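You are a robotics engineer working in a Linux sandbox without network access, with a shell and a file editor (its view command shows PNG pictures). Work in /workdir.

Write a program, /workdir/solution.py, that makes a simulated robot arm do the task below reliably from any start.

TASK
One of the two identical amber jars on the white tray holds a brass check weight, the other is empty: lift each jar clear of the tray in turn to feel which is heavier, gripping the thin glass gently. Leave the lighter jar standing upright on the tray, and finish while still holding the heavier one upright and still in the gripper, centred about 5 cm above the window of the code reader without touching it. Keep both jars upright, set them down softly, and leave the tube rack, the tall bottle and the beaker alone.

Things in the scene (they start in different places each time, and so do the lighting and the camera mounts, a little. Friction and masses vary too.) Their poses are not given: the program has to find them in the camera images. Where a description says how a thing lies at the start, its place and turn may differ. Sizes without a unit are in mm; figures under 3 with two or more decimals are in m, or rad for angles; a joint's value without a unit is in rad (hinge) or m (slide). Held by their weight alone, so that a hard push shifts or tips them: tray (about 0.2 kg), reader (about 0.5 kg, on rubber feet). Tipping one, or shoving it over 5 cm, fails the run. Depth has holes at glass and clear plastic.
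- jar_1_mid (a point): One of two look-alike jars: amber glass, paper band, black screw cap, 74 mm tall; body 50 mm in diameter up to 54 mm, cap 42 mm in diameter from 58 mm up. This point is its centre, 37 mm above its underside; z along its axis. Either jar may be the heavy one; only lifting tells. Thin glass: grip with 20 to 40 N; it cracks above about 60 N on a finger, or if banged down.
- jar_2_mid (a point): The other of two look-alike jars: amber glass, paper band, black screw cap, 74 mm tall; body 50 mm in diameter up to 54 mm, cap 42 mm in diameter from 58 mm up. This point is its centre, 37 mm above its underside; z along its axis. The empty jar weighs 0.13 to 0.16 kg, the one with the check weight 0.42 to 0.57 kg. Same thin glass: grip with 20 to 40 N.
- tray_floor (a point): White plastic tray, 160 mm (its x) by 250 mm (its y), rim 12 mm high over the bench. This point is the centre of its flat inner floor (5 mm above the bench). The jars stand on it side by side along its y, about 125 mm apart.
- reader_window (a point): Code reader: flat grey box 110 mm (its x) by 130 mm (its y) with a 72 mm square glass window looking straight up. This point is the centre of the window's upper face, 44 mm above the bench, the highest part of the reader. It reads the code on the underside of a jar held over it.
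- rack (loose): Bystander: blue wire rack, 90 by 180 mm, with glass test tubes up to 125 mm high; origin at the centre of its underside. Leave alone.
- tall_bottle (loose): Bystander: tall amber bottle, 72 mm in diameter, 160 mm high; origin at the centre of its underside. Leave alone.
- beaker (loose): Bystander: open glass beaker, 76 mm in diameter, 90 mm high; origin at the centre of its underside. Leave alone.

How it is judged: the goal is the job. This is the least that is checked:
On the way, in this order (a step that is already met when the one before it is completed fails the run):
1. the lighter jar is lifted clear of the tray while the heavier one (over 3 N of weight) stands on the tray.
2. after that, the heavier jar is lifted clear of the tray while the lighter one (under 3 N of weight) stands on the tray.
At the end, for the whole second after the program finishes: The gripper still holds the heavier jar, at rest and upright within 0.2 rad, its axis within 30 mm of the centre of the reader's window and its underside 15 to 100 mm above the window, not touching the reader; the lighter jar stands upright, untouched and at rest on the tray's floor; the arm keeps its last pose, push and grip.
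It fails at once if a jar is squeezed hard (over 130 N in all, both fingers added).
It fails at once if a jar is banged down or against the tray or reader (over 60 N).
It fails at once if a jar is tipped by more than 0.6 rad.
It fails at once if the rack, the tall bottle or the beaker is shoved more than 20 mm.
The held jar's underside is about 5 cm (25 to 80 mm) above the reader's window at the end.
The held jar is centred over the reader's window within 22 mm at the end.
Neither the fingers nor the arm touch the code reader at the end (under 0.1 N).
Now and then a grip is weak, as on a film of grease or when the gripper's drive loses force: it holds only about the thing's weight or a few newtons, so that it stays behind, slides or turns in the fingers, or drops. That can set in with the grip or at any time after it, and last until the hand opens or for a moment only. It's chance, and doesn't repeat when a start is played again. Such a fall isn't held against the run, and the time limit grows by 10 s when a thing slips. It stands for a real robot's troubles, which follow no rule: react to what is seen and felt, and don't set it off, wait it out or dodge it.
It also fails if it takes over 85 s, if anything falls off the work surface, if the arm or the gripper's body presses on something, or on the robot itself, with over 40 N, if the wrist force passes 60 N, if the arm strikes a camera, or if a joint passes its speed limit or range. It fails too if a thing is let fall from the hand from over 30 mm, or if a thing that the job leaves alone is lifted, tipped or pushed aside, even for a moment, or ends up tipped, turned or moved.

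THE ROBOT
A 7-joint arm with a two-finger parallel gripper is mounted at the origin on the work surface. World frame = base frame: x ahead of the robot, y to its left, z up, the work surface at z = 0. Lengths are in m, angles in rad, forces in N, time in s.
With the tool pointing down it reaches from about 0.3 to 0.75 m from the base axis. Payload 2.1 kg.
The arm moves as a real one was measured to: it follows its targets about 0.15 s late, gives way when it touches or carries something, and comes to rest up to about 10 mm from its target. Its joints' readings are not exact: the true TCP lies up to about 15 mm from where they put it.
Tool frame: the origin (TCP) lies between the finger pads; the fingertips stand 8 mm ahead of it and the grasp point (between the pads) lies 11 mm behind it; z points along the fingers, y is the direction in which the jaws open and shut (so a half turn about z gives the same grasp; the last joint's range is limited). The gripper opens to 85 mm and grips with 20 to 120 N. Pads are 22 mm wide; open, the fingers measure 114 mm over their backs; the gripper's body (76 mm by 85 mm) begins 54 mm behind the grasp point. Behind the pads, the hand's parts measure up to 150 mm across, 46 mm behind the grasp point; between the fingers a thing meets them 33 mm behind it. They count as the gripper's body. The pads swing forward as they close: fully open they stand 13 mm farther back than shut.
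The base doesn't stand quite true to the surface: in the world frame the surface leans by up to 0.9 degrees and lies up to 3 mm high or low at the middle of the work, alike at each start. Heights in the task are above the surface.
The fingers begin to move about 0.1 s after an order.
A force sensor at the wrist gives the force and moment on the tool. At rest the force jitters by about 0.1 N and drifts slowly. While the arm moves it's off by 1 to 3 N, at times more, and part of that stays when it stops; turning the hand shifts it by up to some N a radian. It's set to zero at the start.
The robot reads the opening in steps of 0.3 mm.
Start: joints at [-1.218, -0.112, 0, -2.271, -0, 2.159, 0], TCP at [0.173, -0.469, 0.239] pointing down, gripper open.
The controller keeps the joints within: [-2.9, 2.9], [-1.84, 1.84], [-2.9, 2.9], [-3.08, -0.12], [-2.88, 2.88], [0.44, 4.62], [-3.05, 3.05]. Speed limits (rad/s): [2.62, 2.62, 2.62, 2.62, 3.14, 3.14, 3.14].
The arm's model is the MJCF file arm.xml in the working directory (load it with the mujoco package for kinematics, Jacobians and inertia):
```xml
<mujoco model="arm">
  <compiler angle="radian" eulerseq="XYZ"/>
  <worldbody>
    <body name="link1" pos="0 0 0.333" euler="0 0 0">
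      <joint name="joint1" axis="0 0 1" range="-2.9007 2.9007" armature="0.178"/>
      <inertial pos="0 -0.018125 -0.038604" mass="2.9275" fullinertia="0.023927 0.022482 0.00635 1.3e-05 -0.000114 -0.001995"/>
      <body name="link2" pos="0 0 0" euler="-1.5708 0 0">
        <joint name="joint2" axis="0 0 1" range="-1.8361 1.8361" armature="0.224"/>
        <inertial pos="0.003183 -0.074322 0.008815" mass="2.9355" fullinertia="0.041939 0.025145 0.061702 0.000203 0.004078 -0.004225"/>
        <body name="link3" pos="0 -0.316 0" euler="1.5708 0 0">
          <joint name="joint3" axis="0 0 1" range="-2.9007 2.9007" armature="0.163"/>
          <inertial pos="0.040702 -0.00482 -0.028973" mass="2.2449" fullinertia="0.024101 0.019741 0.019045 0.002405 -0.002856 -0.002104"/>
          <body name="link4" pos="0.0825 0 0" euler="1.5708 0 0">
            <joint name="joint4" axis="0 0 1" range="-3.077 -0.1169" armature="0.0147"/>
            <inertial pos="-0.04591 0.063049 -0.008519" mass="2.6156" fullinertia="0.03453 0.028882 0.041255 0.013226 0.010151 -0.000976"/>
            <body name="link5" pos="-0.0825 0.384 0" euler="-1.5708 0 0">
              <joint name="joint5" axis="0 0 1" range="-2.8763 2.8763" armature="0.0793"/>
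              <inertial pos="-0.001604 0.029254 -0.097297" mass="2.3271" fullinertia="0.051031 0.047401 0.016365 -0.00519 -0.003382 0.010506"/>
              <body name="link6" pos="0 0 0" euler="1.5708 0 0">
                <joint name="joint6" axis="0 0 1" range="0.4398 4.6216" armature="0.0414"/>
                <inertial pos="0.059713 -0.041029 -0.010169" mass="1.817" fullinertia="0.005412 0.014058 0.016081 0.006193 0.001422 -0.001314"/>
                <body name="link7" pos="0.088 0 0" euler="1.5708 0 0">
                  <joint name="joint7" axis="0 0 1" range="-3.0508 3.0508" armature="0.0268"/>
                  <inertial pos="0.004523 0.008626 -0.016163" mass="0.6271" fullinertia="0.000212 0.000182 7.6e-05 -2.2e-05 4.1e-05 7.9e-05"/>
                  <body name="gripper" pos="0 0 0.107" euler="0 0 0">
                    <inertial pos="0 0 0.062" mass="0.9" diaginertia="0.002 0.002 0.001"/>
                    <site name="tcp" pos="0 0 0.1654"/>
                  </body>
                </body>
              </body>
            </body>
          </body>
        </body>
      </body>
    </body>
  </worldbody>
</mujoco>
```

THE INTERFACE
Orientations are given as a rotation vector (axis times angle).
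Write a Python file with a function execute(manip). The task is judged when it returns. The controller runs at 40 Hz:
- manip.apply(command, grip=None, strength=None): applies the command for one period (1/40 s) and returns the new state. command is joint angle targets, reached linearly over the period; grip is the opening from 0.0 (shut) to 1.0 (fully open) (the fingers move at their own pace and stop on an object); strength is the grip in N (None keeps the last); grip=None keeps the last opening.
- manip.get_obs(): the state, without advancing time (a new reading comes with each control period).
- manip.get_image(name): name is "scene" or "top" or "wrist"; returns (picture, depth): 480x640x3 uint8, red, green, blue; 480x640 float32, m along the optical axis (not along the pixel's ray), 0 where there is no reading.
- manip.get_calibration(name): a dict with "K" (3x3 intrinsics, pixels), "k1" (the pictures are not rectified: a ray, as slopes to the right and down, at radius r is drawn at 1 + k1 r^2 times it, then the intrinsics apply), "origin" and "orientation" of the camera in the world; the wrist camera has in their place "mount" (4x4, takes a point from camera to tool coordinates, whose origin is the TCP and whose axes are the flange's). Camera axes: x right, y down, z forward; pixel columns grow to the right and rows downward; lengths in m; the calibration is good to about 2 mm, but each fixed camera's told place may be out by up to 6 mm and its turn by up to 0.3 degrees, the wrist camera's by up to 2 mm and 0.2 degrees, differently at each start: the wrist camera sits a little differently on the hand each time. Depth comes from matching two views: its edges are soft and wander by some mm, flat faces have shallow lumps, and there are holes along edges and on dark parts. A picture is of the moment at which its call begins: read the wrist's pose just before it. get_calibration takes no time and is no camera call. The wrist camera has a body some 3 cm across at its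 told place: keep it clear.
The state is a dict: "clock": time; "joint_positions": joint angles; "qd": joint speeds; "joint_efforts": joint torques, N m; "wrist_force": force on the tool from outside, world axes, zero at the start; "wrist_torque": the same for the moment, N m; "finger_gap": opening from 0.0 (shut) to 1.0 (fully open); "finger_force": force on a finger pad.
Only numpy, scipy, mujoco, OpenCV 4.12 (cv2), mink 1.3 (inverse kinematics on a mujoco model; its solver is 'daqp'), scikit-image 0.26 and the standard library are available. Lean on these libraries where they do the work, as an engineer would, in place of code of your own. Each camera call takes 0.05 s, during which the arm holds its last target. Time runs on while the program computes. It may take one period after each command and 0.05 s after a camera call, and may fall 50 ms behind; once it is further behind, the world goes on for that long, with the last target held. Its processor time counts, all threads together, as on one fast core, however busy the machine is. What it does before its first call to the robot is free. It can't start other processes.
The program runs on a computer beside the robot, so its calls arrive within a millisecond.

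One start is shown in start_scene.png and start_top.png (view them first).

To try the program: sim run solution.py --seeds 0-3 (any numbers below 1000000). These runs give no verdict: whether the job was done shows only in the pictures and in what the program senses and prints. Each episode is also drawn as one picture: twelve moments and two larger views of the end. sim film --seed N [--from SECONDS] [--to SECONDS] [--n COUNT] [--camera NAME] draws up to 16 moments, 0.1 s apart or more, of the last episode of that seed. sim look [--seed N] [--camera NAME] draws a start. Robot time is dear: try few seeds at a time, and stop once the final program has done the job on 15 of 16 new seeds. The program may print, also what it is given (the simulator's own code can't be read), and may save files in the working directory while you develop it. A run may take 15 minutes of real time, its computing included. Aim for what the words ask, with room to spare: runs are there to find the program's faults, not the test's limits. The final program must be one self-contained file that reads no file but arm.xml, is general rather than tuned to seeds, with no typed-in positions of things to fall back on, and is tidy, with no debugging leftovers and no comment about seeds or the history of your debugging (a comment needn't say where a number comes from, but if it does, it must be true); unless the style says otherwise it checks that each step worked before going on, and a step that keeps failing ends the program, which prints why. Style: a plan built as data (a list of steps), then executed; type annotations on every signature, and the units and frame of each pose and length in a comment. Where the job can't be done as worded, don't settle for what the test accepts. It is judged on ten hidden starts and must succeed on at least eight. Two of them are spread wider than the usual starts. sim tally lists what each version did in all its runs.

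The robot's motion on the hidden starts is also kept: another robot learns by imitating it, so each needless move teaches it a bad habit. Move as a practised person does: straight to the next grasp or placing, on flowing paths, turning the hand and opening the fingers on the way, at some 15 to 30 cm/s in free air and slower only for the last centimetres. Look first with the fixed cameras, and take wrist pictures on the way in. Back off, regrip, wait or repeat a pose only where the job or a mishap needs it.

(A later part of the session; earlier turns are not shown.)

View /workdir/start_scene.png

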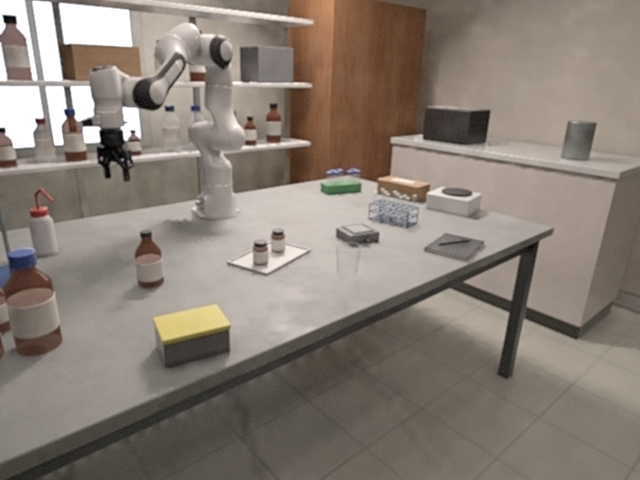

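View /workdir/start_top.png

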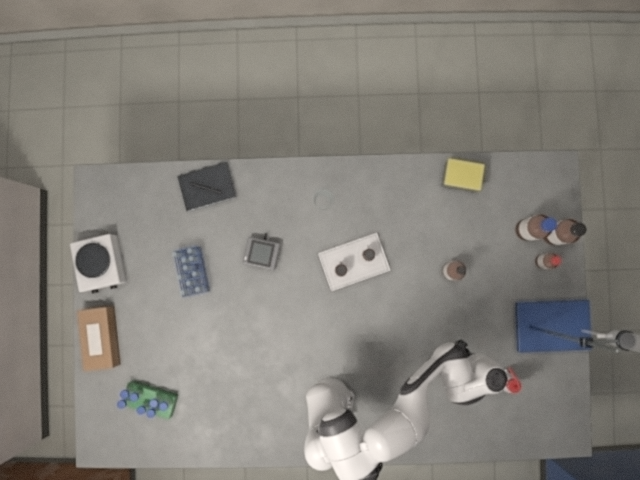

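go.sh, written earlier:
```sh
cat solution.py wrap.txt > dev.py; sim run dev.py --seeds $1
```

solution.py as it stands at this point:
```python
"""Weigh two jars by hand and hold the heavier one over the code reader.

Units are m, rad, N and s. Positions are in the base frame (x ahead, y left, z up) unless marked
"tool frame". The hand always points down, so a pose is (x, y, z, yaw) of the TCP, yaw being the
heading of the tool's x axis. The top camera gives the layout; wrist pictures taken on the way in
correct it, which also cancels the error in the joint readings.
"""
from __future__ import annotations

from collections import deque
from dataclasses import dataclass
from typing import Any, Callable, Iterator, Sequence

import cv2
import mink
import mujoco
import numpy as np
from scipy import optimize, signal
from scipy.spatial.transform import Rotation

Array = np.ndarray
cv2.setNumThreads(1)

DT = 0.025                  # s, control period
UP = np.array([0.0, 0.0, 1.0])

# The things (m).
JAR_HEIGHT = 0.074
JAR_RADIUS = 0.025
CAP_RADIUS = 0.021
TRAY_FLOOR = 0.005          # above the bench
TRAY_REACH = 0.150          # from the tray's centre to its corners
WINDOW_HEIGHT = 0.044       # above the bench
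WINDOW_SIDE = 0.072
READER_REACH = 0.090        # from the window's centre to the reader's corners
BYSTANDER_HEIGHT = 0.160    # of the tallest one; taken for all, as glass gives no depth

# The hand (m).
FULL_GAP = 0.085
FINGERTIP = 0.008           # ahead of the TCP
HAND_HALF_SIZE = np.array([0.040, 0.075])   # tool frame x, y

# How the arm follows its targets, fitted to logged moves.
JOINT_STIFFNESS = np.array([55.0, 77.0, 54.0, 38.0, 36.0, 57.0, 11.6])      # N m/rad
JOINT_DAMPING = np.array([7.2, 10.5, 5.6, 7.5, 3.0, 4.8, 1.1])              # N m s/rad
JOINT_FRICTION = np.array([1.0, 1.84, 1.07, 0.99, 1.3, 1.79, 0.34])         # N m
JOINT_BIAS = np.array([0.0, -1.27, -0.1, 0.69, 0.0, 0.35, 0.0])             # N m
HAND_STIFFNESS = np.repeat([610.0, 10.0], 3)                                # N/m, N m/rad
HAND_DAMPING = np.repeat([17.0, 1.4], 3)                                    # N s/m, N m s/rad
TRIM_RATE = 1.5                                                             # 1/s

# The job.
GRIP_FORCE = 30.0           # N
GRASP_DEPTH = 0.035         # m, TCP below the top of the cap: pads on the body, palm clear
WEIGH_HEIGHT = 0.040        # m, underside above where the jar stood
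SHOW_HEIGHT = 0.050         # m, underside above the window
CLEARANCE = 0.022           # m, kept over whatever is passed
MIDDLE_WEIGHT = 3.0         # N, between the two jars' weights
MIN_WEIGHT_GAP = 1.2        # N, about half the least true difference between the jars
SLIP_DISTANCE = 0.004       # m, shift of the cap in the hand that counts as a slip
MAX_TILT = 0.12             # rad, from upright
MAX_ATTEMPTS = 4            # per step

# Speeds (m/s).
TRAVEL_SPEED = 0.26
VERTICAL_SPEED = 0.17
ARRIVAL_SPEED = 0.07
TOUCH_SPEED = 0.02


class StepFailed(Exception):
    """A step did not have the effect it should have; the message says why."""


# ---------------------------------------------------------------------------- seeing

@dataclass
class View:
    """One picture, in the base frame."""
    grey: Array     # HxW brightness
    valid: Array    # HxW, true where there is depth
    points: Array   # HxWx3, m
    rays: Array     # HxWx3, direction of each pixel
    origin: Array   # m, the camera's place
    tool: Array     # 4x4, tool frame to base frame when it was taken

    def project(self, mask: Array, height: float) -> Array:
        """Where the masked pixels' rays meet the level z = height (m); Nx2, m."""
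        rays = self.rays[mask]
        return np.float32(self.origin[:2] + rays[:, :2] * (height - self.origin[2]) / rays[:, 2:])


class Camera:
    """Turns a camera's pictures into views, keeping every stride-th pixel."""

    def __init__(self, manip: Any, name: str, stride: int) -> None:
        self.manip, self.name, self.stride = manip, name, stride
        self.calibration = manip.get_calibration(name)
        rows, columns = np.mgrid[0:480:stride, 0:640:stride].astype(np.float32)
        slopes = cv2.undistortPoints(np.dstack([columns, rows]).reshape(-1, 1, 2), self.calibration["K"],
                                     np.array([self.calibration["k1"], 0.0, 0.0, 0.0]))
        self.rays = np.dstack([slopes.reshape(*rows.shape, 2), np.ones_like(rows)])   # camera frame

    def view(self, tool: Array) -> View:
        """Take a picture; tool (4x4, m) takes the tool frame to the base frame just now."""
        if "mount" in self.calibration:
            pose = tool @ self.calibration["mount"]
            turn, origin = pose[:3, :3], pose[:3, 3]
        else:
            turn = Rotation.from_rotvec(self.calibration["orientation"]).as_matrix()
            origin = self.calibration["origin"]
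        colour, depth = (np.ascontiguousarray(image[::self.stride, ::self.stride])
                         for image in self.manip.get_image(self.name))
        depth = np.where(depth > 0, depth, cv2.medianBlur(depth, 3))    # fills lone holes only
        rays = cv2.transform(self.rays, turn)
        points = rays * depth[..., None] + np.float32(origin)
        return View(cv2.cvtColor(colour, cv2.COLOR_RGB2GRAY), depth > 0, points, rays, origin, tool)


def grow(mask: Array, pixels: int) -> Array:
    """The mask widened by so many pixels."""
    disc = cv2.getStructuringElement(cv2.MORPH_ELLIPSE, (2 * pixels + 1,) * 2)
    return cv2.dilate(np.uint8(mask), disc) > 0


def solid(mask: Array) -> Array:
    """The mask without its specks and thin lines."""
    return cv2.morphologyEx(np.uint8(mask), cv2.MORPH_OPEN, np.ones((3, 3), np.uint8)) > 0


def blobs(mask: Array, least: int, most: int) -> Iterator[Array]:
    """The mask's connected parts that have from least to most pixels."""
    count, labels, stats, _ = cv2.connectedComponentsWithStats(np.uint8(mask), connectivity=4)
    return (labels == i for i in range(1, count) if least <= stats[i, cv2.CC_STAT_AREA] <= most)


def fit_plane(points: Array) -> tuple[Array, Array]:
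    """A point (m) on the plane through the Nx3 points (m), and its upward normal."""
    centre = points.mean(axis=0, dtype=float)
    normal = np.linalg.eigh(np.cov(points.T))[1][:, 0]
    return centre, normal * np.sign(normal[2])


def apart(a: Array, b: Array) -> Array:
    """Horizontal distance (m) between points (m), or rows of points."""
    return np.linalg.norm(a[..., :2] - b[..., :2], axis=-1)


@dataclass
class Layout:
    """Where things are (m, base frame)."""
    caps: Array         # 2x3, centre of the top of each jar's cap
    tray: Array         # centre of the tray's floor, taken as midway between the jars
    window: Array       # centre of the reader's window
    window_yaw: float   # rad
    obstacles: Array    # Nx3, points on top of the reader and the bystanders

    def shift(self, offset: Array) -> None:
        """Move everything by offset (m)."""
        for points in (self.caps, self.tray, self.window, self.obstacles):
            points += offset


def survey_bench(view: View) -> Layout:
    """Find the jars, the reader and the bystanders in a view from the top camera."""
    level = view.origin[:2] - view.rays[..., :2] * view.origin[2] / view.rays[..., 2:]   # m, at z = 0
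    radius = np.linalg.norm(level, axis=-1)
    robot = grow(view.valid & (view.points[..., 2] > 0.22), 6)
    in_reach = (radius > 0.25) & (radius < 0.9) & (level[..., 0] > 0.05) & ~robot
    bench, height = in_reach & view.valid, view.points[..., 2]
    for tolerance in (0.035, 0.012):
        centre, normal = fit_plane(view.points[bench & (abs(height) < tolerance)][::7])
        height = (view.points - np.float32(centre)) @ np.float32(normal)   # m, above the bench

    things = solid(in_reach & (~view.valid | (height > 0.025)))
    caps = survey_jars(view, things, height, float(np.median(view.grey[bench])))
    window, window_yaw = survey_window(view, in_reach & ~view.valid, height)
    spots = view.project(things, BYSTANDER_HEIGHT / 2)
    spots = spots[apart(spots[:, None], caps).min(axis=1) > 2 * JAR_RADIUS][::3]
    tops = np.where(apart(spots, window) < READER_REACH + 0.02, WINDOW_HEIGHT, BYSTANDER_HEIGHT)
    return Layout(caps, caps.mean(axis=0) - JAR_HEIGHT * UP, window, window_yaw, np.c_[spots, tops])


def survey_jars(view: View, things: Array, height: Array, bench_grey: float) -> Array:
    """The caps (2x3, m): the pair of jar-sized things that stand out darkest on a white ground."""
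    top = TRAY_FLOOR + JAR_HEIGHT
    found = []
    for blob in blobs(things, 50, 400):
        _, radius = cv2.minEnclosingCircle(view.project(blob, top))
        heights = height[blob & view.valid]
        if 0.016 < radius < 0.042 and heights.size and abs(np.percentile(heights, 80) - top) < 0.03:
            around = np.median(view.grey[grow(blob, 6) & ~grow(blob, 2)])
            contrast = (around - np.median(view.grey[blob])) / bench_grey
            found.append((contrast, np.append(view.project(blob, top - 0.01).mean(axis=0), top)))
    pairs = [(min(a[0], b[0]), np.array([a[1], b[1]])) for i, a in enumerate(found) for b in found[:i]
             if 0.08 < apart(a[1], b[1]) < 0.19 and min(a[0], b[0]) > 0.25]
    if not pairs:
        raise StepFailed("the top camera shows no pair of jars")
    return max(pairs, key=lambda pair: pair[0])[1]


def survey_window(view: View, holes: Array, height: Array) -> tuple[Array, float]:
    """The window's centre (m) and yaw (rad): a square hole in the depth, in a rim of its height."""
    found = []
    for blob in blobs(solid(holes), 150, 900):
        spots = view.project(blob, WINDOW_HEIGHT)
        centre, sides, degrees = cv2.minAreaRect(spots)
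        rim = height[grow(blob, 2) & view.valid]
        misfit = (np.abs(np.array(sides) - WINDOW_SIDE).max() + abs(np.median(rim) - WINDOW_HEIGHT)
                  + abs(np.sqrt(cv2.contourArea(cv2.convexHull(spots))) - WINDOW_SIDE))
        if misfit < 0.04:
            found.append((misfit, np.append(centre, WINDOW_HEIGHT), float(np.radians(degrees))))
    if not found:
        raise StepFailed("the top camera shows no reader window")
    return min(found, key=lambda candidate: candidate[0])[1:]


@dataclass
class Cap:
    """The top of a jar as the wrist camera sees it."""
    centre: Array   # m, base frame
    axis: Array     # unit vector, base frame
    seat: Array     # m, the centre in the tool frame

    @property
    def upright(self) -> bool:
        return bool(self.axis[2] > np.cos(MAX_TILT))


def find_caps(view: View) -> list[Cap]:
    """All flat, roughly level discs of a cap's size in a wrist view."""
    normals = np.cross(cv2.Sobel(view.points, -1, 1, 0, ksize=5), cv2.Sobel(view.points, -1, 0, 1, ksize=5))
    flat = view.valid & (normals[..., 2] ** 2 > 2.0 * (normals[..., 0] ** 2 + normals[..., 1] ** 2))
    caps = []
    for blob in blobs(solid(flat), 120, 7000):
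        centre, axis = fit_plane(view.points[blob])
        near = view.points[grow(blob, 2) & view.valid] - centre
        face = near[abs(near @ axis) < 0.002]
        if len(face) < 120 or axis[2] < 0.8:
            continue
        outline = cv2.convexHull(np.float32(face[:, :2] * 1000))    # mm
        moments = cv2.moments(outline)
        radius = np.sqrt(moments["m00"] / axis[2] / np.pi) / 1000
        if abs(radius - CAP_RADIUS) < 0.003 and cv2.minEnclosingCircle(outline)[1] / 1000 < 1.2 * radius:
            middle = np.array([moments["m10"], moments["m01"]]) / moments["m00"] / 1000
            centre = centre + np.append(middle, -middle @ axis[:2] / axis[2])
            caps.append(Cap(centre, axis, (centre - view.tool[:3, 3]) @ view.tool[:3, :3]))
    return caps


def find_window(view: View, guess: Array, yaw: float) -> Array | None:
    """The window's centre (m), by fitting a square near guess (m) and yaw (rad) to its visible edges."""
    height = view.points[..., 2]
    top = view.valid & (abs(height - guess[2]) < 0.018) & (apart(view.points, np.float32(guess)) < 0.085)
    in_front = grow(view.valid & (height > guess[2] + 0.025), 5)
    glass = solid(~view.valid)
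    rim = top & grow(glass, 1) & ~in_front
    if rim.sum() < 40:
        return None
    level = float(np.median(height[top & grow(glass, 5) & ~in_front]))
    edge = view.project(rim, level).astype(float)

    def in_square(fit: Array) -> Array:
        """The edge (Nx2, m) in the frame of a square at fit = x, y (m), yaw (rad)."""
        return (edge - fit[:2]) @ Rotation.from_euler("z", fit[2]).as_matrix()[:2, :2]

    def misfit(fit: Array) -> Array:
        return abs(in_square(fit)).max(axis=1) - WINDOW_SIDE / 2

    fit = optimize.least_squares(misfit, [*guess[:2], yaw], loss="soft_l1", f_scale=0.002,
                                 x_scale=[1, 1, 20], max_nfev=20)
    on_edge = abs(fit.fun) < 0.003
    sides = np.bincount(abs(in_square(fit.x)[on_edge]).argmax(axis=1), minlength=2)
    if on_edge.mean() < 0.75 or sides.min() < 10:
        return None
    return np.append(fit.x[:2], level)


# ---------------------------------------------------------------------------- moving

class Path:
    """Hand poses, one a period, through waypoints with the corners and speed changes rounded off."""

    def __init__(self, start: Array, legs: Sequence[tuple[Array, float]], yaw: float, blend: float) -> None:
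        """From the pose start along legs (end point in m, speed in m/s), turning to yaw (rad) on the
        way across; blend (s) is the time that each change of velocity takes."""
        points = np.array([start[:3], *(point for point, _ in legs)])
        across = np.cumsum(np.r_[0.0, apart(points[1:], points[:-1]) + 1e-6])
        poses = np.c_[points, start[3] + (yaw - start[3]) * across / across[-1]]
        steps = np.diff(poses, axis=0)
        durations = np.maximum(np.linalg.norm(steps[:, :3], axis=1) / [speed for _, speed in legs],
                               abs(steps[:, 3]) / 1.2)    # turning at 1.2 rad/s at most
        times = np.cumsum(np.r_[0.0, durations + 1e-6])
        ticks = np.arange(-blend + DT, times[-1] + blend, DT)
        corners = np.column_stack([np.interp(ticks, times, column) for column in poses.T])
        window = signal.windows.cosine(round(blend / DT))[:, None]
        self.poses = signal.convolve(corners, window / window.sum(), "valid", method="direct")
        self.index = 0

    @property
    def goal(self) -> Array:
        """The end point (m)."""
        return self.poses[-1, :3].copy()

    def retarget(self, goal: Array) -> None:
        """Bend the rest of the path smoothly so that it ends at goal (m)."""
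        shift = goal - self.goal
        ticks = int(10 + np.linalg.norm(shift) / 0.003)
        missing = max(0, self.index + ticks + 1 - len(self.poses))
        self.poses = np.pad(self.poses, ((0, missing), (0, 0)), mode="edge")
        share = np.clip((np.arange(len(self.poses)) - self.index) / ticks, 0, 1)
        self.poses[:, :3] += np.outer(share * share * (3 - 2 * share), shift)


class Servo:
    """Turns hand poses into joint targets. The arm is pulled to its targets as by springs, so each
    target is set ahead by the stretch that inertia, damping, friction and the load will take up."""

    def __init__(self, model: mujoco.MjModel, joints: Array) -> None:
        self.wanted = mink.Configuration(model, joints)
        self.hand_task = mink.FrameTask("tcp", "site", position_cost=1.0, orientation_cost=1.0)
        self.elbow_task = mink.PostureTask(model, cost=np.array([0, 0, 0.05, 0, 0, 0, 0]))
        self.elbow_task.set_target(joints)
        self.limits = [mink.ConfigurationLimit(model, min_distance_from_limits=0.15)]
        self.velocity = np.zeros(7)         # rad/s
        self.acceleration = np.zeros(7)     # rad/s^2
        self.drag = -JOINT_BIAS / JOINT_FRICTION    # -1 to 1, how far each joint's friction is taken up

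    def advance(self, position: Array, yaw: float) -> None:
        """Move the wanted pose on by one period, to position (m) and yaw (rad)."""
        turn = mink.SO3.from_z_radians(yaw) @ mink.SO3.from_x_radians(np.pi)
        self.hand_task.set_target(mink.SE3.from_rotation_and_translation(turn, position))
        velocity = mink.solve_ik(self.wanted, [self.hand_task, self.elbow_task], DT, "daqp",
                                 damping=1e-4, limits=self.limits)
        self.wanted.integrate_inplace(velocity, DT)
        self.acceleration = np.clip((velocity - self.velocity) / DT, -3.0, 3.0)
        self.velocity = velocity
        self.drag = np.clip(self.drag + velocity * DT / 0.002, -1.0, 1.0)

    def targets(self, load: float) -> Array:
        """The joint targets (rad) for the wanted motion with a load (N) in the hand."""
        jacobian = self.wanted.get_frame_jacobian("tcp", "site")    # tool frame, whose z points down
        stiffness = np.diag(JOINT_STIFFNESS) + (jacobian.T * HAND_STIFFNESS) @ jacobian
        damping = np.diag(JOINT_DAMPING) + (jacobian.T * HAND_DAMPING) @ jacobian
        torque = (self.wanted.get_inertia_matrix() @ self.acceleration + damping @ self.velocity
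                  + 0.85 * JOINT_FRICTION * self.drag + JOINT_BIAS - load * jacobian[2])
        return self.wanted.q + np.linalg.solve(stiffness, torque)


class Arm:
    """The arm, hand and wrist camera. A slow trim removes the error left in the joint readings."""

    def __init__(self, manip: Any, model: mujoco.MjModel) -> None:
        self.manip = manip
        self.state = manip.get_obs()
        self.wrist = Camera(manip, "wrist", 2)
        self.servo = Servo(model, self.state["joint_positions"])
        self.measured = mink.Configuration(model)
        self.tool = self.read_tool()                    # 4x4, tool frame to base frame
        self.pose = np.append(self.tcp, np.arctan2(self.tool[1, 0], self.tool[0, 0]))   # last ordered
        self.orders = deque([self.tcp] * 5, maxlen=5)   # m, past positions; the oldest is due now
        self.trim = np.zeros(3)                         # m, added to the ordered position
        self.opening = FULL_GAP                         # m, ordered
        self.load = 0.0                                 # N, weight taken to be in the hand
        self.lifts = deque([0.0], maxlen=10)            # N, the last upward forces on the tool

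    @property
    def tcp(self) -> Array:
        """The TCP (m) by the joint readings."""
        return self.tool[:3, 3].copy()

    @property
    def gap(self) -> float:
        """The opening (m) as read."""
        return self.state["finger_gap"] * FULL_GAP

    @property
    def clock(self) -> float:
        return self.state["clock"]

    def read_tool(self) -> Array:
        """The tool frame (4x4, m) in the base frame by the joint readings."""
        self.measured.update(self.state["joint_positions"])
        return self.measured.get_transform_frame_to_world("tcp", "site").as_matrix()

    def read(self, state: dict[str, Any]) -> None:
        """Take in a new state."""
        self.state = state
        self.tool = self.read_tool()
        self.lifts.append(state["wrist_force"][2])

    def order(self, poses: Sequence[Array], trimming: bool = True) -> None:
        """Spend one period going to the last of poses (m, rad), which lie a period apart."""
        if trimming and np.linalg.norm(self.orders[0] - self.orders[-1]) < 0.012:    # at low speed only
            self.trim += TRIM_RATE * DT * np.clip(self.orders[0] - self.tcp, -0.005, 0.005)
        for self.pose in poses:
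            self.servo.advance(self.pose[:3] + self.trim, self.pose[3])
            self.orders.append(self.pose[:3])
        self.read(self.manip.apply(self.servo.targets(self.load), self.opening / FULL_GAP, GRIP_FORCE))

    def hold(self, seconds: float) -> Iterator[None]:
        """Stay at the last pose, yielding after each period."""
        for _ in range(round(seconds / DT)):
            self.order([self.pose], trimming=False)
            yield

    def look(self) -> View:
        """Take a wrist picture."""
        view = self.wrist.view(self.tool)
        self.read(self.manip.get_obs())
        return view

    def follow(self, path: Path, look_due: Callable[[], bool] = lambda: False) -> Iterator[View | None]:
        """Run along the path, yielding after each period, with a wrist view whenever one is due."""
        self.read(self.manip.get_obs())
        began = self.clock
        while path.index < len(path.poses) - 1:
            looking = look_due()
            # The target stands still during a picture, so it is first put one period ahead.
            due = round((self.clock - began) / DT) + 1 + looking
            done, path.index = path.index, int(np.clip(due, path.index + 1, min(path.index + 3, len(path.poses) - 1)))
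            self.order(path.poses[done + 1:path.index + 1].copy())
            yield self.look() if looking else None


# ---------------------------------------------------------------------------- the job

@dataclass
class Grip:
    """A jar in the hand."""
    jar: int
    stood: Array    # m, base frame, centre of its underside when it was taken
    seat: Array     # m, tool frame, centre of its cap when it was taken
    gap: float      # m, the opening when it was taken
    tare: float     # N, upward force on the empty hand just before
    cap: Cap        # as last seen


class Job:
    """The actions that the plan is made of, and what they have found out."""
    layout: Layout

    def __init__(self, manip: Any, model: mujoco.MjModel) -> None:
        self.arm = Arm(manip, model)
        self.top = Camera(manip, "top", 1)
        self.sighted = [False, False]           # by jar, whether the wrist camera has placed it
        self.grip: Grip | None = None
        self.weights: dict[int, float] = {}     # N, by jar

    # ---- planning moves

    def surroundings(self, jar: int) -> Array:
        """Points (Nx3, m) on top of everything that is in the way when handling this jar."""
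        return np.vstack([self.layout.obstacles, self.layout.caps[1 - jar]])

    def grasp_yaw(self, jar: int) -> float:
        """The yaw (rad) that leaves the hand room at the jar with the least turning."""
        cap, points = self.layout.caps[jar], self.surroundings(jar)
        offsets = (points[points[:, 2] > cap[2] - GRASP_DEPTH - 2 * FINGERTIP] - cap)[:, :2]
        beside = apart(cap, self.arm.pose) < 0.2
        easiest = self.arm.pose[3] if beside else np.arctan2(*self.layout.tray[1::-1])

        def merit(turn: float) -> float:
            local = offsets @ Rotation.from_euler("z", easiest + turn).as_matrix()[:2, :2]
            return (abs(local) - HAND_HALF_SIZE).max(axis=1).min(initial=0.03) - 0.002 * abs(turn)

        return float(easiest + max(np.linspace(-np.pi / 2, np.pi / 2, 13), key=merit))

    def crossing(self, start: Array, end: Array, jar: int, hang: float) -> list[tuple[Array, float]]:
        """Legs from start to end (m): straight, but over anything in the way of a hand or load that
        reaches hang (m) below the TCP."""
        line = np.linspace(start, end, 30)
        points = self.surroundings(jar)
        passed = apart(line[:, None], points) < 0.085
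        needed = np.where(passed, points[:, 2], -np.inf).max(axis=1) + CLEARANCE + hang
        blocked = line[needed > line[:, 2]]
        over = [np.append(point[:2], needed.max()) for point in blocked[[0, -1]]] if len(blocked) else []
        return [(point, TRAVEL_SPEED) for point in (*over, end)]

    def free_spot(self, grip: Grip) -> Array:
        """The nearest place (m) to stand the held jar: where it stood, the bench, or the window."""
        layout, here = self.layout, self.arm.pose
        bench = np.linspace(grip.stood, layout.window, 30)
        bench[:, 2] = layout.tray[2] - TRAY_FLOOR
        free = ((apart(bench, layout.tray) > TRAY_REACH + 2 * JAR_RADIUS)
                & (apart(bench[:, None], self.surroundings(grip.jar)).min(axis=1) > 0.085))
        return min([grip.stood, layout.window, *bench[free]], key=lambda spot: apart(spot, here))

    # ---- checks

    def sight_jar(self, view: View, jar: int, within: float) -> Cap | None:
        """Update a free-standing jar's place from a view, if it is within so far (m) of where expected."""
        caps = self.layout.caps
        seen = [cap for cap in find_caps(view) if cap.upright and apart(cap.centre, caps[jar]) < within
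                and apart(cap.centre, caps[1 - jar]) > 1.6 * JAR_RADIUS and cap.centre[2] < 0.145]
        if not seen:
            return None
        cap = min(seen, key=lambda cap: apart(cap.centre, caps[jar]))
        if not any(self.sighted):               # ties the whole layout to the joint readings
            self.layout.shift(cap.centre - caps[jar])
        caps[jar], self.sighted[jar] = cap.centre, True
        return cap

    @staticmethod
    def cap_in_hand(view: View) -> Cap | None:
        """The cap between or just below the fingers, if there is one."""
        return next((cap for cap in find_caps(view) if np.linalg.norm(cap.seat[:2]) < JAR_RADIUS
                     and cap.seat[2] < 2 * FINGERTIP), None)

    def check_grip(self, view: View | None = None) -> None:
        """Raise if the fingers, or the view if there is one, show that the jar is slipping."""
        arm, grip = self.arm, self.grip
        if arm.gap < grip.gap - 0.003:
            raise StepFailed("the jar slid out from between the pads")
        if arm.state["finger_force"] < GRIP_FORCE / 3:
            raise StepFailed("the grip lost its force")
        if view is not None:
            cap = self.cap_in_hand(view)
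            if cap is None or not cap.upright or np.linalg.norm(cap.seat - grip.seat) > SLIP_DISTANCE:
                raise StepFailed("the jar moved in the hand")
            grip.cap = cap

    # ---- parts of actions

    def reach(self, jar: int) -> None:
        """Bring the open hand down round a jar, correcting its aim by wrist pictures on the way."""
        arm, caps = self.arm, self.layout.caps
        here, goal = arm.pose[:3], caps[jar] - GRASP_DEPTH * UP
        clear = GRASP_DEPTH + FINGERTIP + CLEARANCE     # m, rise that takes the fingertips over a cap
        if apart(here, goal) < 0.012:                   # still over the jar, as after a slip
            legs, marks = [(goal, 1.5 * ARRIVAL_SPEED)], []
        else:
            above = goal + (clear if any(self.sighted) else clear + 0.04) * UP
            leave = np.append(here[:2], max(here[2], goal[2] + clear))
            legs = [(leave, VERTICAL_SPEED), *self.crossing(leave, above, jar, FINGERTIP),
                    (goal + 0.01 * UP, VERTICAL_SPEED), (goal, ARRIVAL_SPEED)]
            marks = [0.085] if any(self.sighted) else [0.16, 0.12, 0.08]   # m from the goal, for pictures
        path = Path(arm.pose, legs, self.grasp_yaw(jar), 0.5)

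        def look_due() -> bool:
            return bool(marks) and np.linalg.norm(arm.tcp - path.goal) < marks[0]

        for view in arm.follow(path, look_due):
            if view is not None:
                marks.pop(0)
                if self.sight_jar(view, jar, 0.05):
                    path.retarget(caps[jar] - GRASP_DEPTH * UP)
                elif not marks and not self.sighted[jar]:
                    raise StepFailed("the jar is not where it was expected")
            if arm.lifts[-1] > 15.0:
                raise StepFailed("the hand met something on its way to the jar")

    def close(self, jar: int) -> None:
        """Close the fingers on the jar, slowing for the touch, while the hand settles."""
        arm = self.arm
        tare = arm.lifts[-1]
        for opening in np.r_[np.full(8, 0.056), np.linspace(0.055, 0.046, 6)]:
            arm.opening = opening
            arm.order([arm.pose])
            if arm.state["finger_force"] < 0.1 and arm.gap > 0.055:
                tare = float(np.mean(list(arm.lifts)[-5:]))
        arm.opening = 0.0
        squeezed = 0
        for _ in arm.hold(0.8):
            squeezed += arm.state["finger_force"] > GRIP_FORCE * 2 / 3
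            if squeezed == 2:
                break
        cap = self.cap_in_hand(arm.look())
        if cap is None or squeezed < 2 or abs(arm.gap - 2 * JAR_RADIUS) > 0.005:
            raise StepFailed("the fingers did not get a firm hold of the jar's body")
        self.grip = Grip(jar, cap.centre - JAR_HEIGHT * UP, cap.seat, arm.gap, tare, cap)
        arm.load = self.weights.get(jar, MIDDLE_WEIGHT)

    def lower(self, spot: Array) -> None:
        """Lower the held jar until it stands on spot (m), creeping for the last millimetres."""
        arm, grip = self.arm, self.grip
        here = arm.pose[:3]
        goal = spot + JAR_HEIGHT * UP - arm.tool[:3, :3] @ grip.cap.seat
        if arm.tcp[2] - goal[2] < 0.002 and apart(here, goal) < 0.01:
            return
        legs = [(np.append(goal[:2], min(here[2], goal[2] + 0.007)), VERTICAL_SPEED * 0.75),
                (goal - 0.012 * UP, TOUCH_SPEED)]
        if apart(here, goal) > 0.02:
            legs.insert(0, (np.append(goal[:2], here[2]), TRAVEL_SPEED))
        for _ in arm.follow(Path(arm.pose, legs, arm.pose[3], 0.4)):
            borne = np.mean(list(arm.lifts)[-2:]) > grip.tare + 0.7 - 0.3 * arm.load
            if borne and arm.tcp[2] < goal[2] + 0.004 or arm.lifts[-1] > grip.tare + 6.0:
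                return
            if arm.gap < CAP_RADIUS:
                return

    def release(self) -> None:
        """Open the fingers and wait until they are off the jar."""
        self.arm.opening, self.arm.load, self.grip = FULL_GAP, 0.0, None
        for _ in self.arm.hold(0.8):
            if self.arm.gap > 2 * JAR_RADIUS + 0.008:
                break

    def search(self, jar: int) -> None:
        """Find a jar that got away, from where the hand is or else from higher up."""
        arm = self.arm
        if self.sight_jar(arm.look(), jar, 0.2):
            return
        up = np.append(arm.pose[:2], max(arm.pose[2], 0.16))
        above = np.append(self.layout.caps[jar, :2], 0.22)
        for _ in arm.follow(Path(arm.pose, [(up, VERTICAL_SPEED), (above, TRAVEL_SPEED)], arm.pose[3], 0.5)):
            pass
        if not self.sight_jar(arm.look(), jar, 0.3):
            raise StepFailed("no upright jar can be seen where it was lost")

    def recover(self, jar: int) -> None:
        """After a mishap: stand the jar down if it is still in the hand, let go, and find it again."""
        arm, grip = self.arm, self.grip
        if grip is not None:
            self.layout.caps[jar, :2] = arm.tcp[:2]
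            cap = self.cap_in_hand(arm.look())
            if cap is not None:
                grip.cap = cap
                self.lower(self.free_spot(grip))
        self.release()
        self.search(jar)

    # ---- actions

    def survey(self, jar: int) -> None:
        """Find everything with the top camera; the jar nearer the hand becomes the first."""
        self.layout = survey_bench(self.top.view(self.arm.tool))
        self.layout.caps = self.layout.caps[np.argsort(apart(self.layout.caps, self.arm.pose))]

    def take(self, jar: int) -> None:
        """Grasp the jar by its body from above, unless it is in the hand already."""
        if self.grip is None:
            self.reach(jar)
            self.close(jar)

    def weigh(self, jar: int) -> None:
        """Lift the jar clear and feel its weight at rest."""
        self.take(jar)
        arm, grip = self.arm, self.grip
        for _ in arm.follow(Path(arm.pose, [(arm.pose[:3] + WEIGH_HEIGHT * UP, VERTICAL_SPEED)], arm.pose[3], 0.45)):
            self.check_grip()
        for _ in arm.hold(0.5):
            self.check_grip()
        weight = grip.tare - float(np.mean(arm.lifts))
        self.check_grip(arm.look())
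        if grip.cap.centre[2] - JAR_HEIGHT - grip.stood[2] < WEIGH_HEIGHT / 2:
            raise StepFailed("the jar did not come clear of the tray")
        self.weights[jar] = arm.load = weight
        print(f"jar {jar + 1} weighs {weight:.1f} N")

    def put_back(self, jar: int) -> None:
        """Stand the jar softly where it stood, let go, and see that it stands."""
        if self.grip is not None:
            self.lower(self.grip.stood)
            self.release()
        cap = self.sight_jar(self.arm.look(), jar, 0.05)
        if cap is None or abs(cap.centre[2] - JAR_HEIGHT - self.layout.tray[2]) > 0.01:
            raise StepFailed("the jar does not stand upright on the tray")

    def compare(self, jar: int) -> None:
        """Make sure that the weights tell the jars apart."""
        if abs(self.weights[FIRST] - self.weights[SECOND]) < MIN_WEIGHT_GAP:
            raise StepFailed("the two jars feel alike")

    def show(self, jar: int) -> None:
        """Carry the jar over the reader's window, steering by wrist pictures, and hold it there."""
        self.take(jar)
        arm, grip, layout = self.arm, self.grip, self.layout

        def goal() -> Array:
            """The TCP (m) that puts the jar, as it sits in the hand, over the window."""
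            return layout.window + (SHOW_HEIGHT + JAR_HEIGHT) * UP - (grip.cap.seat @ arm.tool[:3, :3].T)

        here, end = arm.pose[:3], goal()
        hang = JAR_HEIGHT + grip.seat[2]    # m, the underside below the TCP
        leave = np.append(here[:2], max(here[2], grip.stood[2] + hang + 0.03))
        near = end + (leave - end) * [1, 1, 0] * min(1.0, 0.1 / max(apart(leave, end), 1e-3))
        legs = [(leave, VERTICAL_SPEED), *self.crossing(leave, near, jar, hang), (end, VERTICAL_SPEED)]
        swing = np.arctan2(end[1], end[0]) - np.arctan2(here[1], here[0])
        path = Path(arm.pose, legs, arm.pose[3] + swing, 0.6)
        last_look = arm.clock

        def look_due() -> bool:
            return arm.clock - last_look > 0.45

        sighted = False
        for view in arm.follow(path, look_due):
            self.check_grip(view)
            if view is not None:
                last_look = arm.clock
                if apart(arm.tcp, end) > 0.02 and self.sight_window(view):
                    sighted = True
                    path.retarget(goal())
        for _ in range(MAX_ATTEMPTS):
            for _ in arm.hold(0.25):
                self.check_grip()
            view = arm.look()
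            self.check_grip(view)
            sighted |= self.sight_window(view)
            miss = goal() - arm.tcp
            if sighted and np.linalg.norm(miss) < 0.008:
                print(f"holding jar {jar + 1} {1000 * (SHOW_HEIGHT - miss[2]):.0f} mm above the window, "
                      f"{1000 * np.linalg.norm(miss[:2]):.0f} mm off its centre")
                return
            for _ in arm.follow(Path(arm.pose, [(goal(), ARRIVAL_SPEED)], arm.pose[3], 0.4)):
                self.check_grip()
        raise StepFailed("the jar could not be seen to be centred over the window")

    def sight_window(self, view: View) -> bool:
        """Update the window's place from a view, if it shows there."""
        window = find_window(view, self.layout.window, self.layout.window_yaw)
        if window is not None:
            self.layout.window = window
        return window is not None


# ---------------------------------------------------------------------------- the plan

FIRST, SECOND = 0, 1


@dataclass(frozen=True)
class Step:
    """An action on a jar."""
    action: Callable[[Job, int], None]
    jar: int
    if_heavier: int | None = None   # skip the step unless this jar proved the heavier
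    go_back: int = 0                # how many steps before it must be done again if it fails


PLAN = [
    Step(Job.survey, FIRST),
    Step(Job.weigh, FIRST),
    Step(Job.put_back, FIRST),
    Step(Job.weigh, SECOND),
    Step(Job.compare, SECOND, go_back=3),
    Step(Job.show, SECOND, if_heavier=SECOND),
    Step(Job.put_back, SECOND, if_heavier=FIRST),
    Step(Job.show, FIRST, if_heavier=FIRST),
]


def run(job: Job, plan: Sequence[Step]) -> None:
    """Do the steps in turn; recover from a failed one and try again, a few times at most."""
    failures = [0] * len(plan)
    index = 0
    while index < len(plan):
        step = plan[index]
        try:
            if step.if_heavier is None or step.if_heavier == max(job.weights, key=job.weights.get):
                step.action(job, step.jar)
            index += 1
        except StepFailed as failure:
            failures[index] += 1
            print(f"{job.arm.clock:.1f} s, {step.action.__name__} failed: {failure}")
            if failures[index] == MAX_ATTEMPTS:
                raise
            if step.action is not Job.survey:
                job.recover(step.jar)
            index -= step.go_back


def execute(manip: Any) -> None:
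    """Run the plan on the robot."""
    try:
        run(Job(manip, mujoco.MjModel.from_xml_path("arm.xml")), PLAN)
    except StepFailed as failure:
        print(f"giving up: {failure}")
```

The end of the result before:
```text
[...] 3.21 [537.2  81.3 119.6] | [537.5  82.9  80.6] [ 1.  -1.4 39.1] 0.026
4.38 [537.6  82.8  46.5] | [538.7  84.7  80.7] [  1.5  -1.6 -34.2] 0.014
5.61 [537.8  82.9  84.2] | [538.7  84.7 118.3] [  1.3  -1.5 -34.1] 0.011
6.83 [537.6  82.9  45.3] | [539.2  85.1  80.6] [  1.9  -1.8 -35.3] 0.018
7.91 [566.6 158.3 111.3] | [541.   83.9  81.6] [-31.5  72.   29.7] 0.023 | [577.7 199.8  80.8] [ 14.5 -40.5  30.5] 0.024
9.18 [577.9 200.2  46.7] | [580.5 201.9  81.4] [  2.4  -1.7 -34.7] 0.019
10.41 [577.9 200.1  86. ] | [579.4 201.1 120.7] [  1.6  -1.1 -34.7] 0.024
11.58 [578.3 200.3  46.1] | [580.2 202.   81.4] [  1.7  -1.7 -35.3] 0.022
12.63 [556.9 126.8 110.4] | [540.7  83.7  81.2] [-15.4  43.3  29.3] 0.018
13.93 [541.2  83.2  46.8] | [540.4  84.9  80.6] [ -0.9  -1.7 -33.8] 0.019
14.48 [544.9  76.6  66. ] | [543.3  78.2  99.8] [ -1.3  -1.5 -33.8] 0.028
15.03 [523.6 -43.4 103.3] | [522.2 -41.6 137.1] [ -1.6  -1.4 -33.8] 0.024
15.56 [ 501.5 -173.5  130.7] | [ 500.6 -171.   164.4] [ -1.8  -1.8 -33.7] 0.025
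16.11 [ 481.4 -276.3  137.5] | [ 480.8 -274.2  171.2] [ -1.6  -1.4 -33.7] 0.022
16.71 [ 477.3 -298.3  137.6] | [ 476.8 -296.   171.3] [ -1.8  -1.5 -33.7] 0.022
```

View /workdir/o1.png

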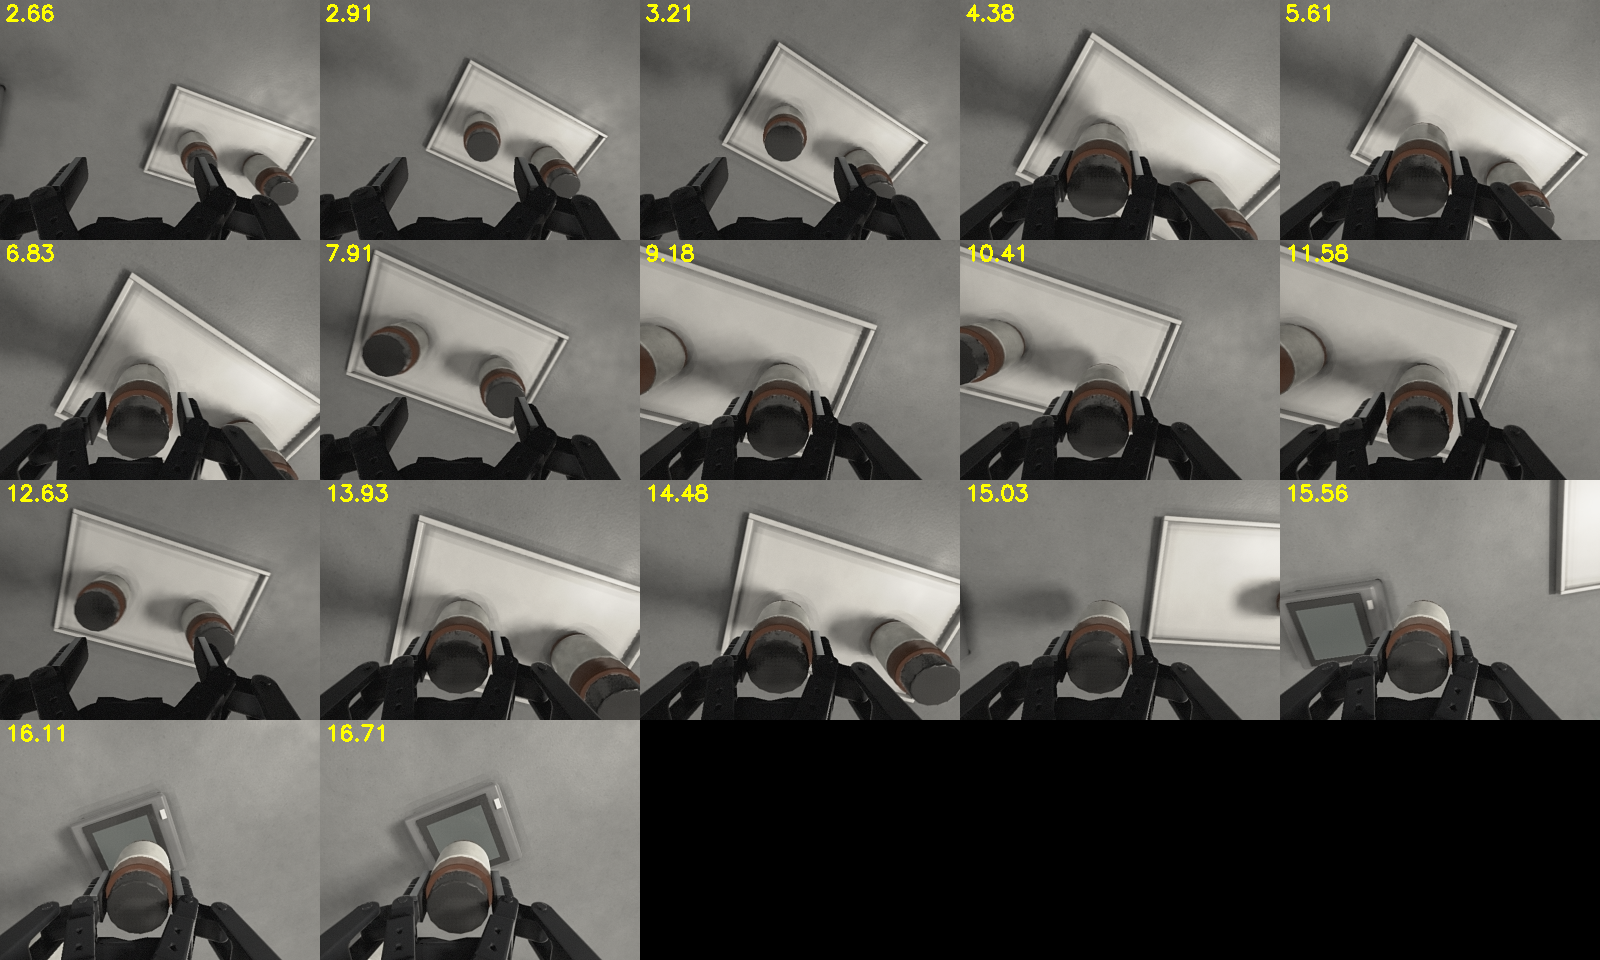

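```bash
cd /workdir; python - <<'E'
s=open('solution.py').read()
def R(a,b):
    global s
    assert s.count(a)==1,a
    s=s.replace(a,b)
R("marks = [0.085] if any(self.sighted) else [0.16, 0.12, 0.08]","marks = [0.072] if any(self.sighted) else [0.15, 0.115, 0.078]")
R("""            if arm.lifts[-1] > 15.0:
""","""            if np.linalg.norm(arm.tcp - path.goal) < 0.006:
                arm.opening = READY_GAP
            if arm.lifts[-1] > 15.0:
""")
R("np.r_[np.full(8, 0.056), np.linspace(0.055, 0.046, 6)]","np.r_[np.full(4, READY_GAP), np.linspace(READY_GAP, 0.046, 7)]")
R("FULL_GAP = 0.085\n","FULL_GAP = 0.085\nREADY_GAP = 0.058           # just wider than a jar\n")
open('solution.py','w').write(s)
E
sh go.sh 4-11 | grep -v drawn
```

```text
seed 4: ran (18.59 s, 0.17 s of it while the program computed)
  peaks (forces smoothed over 0.04 s; joint_speed as a share of its limit): {'wrist_N': 6.77, 'joint_speed': 0.32}
  printed:
    jar 1 weighs 4.8 N
    jar 2 weighs 1.5 N
    holding jar 1 52 mm above the window, 3 mm off its centre
    data/r244784.pkl
seed 5: ran (13.42 s, 0.07 s of it while the program computed)
  peaks (forces smoothed over 0.04 s; joint_speed as a share of its limit): {'wrist_N': 5.79, 'joint_speed': 0.22}
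  printed:
    jar 1 weighs 1.4 N
    jar 2 weighs 4.2 N
    holding jar 2 49 mm above the window, 1 mm off its centre
    data/r244709.pkl
seed 6: ran (15.1 s, 0.05 s of it while the program computed)
  peaks (forces smoothed over 0.04 s; joint_speed as a share of its limit): {'wrist_N': 6.56, 'joint_speed': 0.3}
  printed:
    jar 1 weighs 1.6 N
    jar 2 weighs 5.2 N
    holding jar 2 53 mm above the window, 2 mm off its centre
    data/r244734.pkl
seed 7: ran (13.77 s, 0.12 s of it while the program computed)
  peaks (forces smoothed over 0.04 s; joint_speed as a share of its limit): {'wrist_N': 6.5, 'joint_speed': 0.23}
  printed:
    jar 1 weighs 1.4 N
    jar 2 weighs 5.6 N
    holding jar 2 50 mm above the window, 3 mm off its centre
    data/r244699.pkl
seed 8: ran (15.17 s, 0.17 s of it while the program computed)
  peaks (forces smoothed over 0.04 s; joint_speed as a share of its limit): {'wrist_N': 6.49, 'joint_speed': 0.27}
  printed:
    jar 1 weighs 1.5 N
    jar 2 weighs 5.3 N
    holding jar 2 53 mm above the window, 3 mm off its centre
    data/r245179.pkl
seed 9: ran (17.72 s, 0.07 s of it while the program computed)
  peaks (forces smoothed over 0.04 s; joint_speed as a share of its limit): {'wrist_N': 5.59, 'joint_speed': 0.3}
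  printed:
    jar 1 weighs 4.3 N
    jar 2 weighs 1.4 N
    holding jar 1 49 mm above the window, 2 mm off its centre
    data/r245274.pkl
seed 10: ran (17.77 s, 0.07 s of it while the program computed)
  peaks (forces smoothed over 0.04 s; joint_speed as a share of its limit): {'wrist_N': 7.24, 'joint_speed': 0.24}
  printed:
    jar 1 weighs 5.0 N
    jar 2 weighs 1.5 N
    holding jar 1 53 mm above the window, 5 mm off its centre
    data/r245212.pkl
seed 11: ran (15.54 s, 0.17 s of it while the program computed)
  peaks (forces smoothed over 0.04 s; joint_speed as a share of its limit): {'wrist_N': 6.47, 'joint_speed': 0.33}
  printed:
    jar 1 weighs 1.4 N
    jar 2 weighs 5.3 N
    holding jar 2 51 mm above the window, 1 mm off its centre
    data/r245361.pkl
8 run
```

```bash
cd /workdir; python - <<'E'
s=open('solution.py').read()
def R(a,b):
    global s
    assert s.count(a)==1,a
    s=s.replace(a,b)
def B(a,b,new):
    global s
    i=s.index(a);j=s.index(b,i);s=s[:i]+new+s[j:]
B("    def lower(self","    def release(",'''    def lower(self, spot: Array) -> bool:
        """Lower the held jar until it stands on spot (m), creeping for the last millimetres.
        False if the fingers tell on the way that it has slid."""
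        arm, grip = self.arm, self.grip
        here, gap = arm.pose[:3], arm.gap
        goal = spot + JAR_HEIGHT * UP - arm.tool[:3, :3] @ grip.cap.seat
        if arm.tcp[2] - goal[2] < 0.002:
            return True
        legs = [(np.append(goal[:2], min(here[2], goal[2] + 0.007)), LOWERING_SPEED),
                (goal - 0.012 * UP, TOUCH_SPEED)]
        if apart(here, goal) > 0.015:
            legs.insert(0, (np.append(goal[:2], here[2]), TRAVEL_SPEED))
        for _ in arm.follow(Path(arm.pose, legs, arm.pose[3], 0.4)):
            borne = np.mean(list(arm.lifts)[-2:]) > grip.tare + 0.7 - 0.3 * arm.load
            if (borne and arm.tcp[2] < goal[2] + 0.004) or arm.lifts[-1] > grip.tare + 6.0:
                break
            if arm.gap < gap - 0.003:
                return False
        return True

''')
B("    def recover(self","    # ---- actions",'''    def recover(self, jar: int | None) -> None:
        """After a mishap: stand the jar down if it is still in the hand, let go, and find it again."""
        arm, grip = self.arm, self.grip
        if grip is not None:
            jar = grip.jar
            for _ in range(MAX_ATTEMPTS):
                arm.wait(0.1)
                self.layout.caps[jar, :2] = arm.tcp[:2]
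                grip.cap = self.cap_in_hand(arm.look())
                if grip.cap is None or arm.gap < 1.5 * CAP_RADIUS or self.lower(self.free_spot(grip)):
                    break
        if jar is not None:
            self.layout.caps[jar, :2] = arm.tcp[:2] if grip else self.layout.caps[jar, :2]
            self.release()
            self.search(jar)

''')
R("""                self.layout.caps[jar, :2] = arm.tcp[:2]
                grip.cap""","""                grip.cap""")
R("""        if jar is not None:
            self.layout.caps[jar, :2] = arm.tcp[:2] if grip else self.layout.caps[jar, :2]
""","""            self.layout.caps[jar, :2] = arm.tcp[:2]
        if jar is not None:
""")
R('''    def look(self) -> View:
''','''    def wait(self, seconds: float) -> None:
        """Stay at the last pose."""
        for _ in self.hold(seconds):
            pass

    def look(self) -> View:
''')
R("""            self.lower(self.grip.stood)
""","""            if not self.lower(self.grip.stood):
                raise StepFailed("the jar slid on its way down")
""")
R("ARRIVAL_SPEED = 0.07\n","LOWERING_SPEED = 0.125\nARRIVAL_SPEED = 0.07\n")
R("def survey(self, jar: int)","def survey(self)")
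R("def compare(self, jar: int)","def compare(self)")
B("    def show(self","    def sight_window",'''    def showing_point(self) -> Array:
        """The TCP (m) that puts the jar, as it sits in the hand, in its place over the window."""
        return self.layout.window + (SHOW_HEIGHT + JAR_HEIGHT) * UP - self.arm.tool[:3, :3] @ self.grip.cap.seat

    def carry(self, jar: int) -> None:
        """Take the held jar to the window, watching the grip and steering by wrist pictures."""
        arm, grip = self.arm, self.grip
        here, end = arm.pose[:3], self.showing_point()
        hang = JAR_HEIGHT + grip.seat[2]    # m, the underside below the TCP
        on_ground = here[2] - hang < grip.stood[2] + WEIGH_HEIGHT / 2
        leave = here + (SHOW_HEIGHT if on_ground else 0.0) * UP
        near = end + (leave - end) * [1, 1, 0] * min(1.0, 0.1 / max(apart(leave, end), 1e-3))
        legs = [(leave, VERTICAL_SPEED), *self.crossing(leave, near, jar, hang), (end, VERTICAL_SPEED)]
        swing = np.arctan2(end[1], end[0]) - np.arctan2(here[1], here[0])   # rad, about the base
        path = Path(arm.pose, legs, arm.pose[3] + swing, 0.6)
        next_look = arm.clock + LOOK_INTERVAL

        def look_due() -> bool:
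            return arm.clock > next_look

        for view in arm.follow(path, look_due):
            self.check_grip(view)
            if view is not None:
                next_look = arm.clock + LOOK_INTERVAL
                if apart(arm.tcp, end) > 0.02 and self.sight_window(view):
                    path.retarget(self.showing_point())

    def show(self, jar: int) -> None:
        """Hold the jar still over the reader's window, and see that it is centred there."""
        arm = self.arm
        self.take(jar)
        self.carry(jar)
        for _ in range(MAX_ATTEMPTS):
            for _ in arm.hold(0.25):
                self.check_grip()
            view = arm.look()
            self.check_grip(view)
            self.sight_window(view)
            miss = self.showing_point() - arm.tcp
            if self.window_sighted and np.linalg.norm(miss) < 0.009:
                print(f"holding jar {jar + 1} {1000 * (SHOW_HEIGHT - miss[2]):.0f} mm above the window, "
                      f"{1000 * np.linalg.norm(miss[:2]):.0f} mm off its centre")
                return
            for _ in arm.follow(Path(arm.pose, [(arm.pose[:3] + miss, ARRIVAL_SPEED)], arm.pose[3], 0.4)):
                self.check_grip()
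        raise StepFailed("the jar could not be seen to be centred over the window")

''')
i=s.index("    def sight_window");j=s.index("\n# ------",i);s=s[:i].rstrip()+"\n\n"+s[j:]
R('''    @staticmethod
    def cap_in_hand''','''    def sight_window(self, view: View) -> bool:
        """Update the window's place from a view, if it shows there."""
        window = find_window(view, self.layout.window, self.layout.window_yaw)
        if window is not None:
            self.layout.window, self.window_sighted = window, True
        return window is not None

    @staticmethod
    def cap_in_hand''')
# move the helpers out of the actions section
i=s.index("    def take(self");j=s.index("    def weigh(self");take=s[i:j];s=s[:i]+s[j:]
i=s.index("    def showing_point");j=s.index("    def carry(");k=s.index("    def show(self");sp,ca=s[i:j],s[j:k];s=s[:i]+s[k:]
R("    # ---- checks\n",sp+"    # ---- checks\n");R("    def lower(self",take+ca+"    def lower(self")
R("        self.grip: Grip | None = None\n","        self.window_sighted = False\n        self.grip: Grip | None = None\n")
R("MAX_ATTEMPTS = 4 ","LOOK_INTERVAL = 0.35        # s, between wrist pictures while carrying\nMAX_ATTEMPTS = 4 ")
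R('''    """An action on a jar."""
    action: Callable[[Job, int], None]
    jar: int
''','''    """An action, and the jar that it handles, if any."""
    action: Callable[..., None]
    jar: int | None = None
''')
R("Step(Job.survey, FIRST)","Step(Job.survey)");R("Step(Job.compare, SECOND, ","Step(Job.compare, ")
R("step.action(job, step.jar)","step.action(job, *([] if step.jar is None else [step.jar]))")
R("""            if step.action is not Job.survey:
                job.recover""","""            job.recover""")
open('solution.py','w').write(s)
E
cat > fault.txt <<'E'
_ap=_W.apply
def _apply(s,q,g=None,f=None):
    # FAULT=(grip number, seconds after grip, ticks or None, gap m, fake readings)
    n,after,ticks,gap,fake=FAULT
    st=s.__dict__.setdefault('st',dict(n=0,t=None,on=False,k=0,done=False,prev=1))
    if g==0 and st['prev']>0:st['n']+=1;st['t']=s.m.get_obs()['clock']
    st['prev']=g;t=s.m.get_obs()['clock']
    if not st['done'] and st['n']==n and g==0 and t-st['t']>=after and not st['on']:st['on']=True;print('fault at',t)
    if st['on'] and (g>0 or (ticks and st['k']>=ticks)):st['on']=False;st['done']=True
    if st['on']:st['k']+=1;g=gap/.085
    o=_ap(s,q,g,f);s.fk=st['on'] and fake
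    return _fk(s,o)
def _fk(s,o):
    return dict(o,finger_force=31.,finger_gap=.0475/.085) if getattr(s,'fk',0) else o
_W.apply=_apply;_W.get_obs=lambda s:_fk(s,s.m.get_obs())
E
cat > gof.sh <<'E'
(cat solution.py wrap.txt fault.txt; echo "FAULT=$2") > dev_f$1.py; sim run dev_f$1.py --seeds $1-$1; rm dev_f$1.py
E
sh gof.sh 5 "(1,0.2,None,.052,1)"; sh gof.sh 9 "(3,0.2,None,.052,1)";  sh gof.sh 7 "(2,2.6,6,.06,0)"; sh gof.sh 3 "(2,2.4,2,.053,0)"
```

```text
seed 5: ran (17.76 s, 0.26 s of it while the program computed)
  peaks (forces smoothed over 0.04 s; joint_speed as a share of its limit): {'wrist_N': 5.77, 'joint_speed': 0.22}
  printed:
    fault at 3.3667
    4.5 s, weigh failed: the jar moved in the hand
    jar 1 weighs 1.7 N
    10.9 s, weigh failed: the fingers did not get a firm hold of the jar's body
    jar 2 weighs 4.6 N
    holding jar 2 50 mm above the window, 1 mm off its centre
    data/r246528.pkl
seed 5 drawn, picture: /workdir/pics/film_22_5.png
1 run
seed 9: ran (19.67 s)
  peaks (forces smoothed over 0.04 s; joint_speed as a share of its limit): {'wrist_N': 5.85, 'joint_speed': 0.3}
  printed:
    jar 1 weighs 4.8 N
    jar 2 weighs 1.2 N
    fault at 13.35
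    13.8 s, show failed: the jar moved in the hand
    holding jar 1 49 mm above the window, 2 mm off its centre
    data/r247113.pkl
seed 9 drawn, picture: /workdir/pics/film_23_9.png
1 run
seed 7: ran (13.07 s)
  peaks (forces smoothed over 0.04 s; joint_speed as a share of its limit): {'wrist_N': 6.49, 'joint_speed': 0.23}
  printed:
    jar 1 weighs 1.3 N
    jar 2 weighs 5.5 N
    fault at 10.4
    10.5 s, show failed: the grip lost its force
    giving up: no upright jar can be seen where it was lost
    data/r247482.pkl
seed 7 drawn, picture: /workdir/pics/film_24_7.png
1 run
seed 3: ran (13.1 s)
  peaks (forces smoothed over 0.04 s; joint_speed as a share of its limit): {'wrist_N': 6.33, 'joint_speed': 0.24}
  printed:
    jar 1 weighs 1.5 N
    jar 2 weighs 5.1 N
    fault at 10.125
    10.2 s, show failed: the grip lost its force
    giving up: no upright jar can be seen where it was lost
    data/r247904.pkl
seed 3 drawn, picture: /workdir/pics/film_25_3.png
1 run
```

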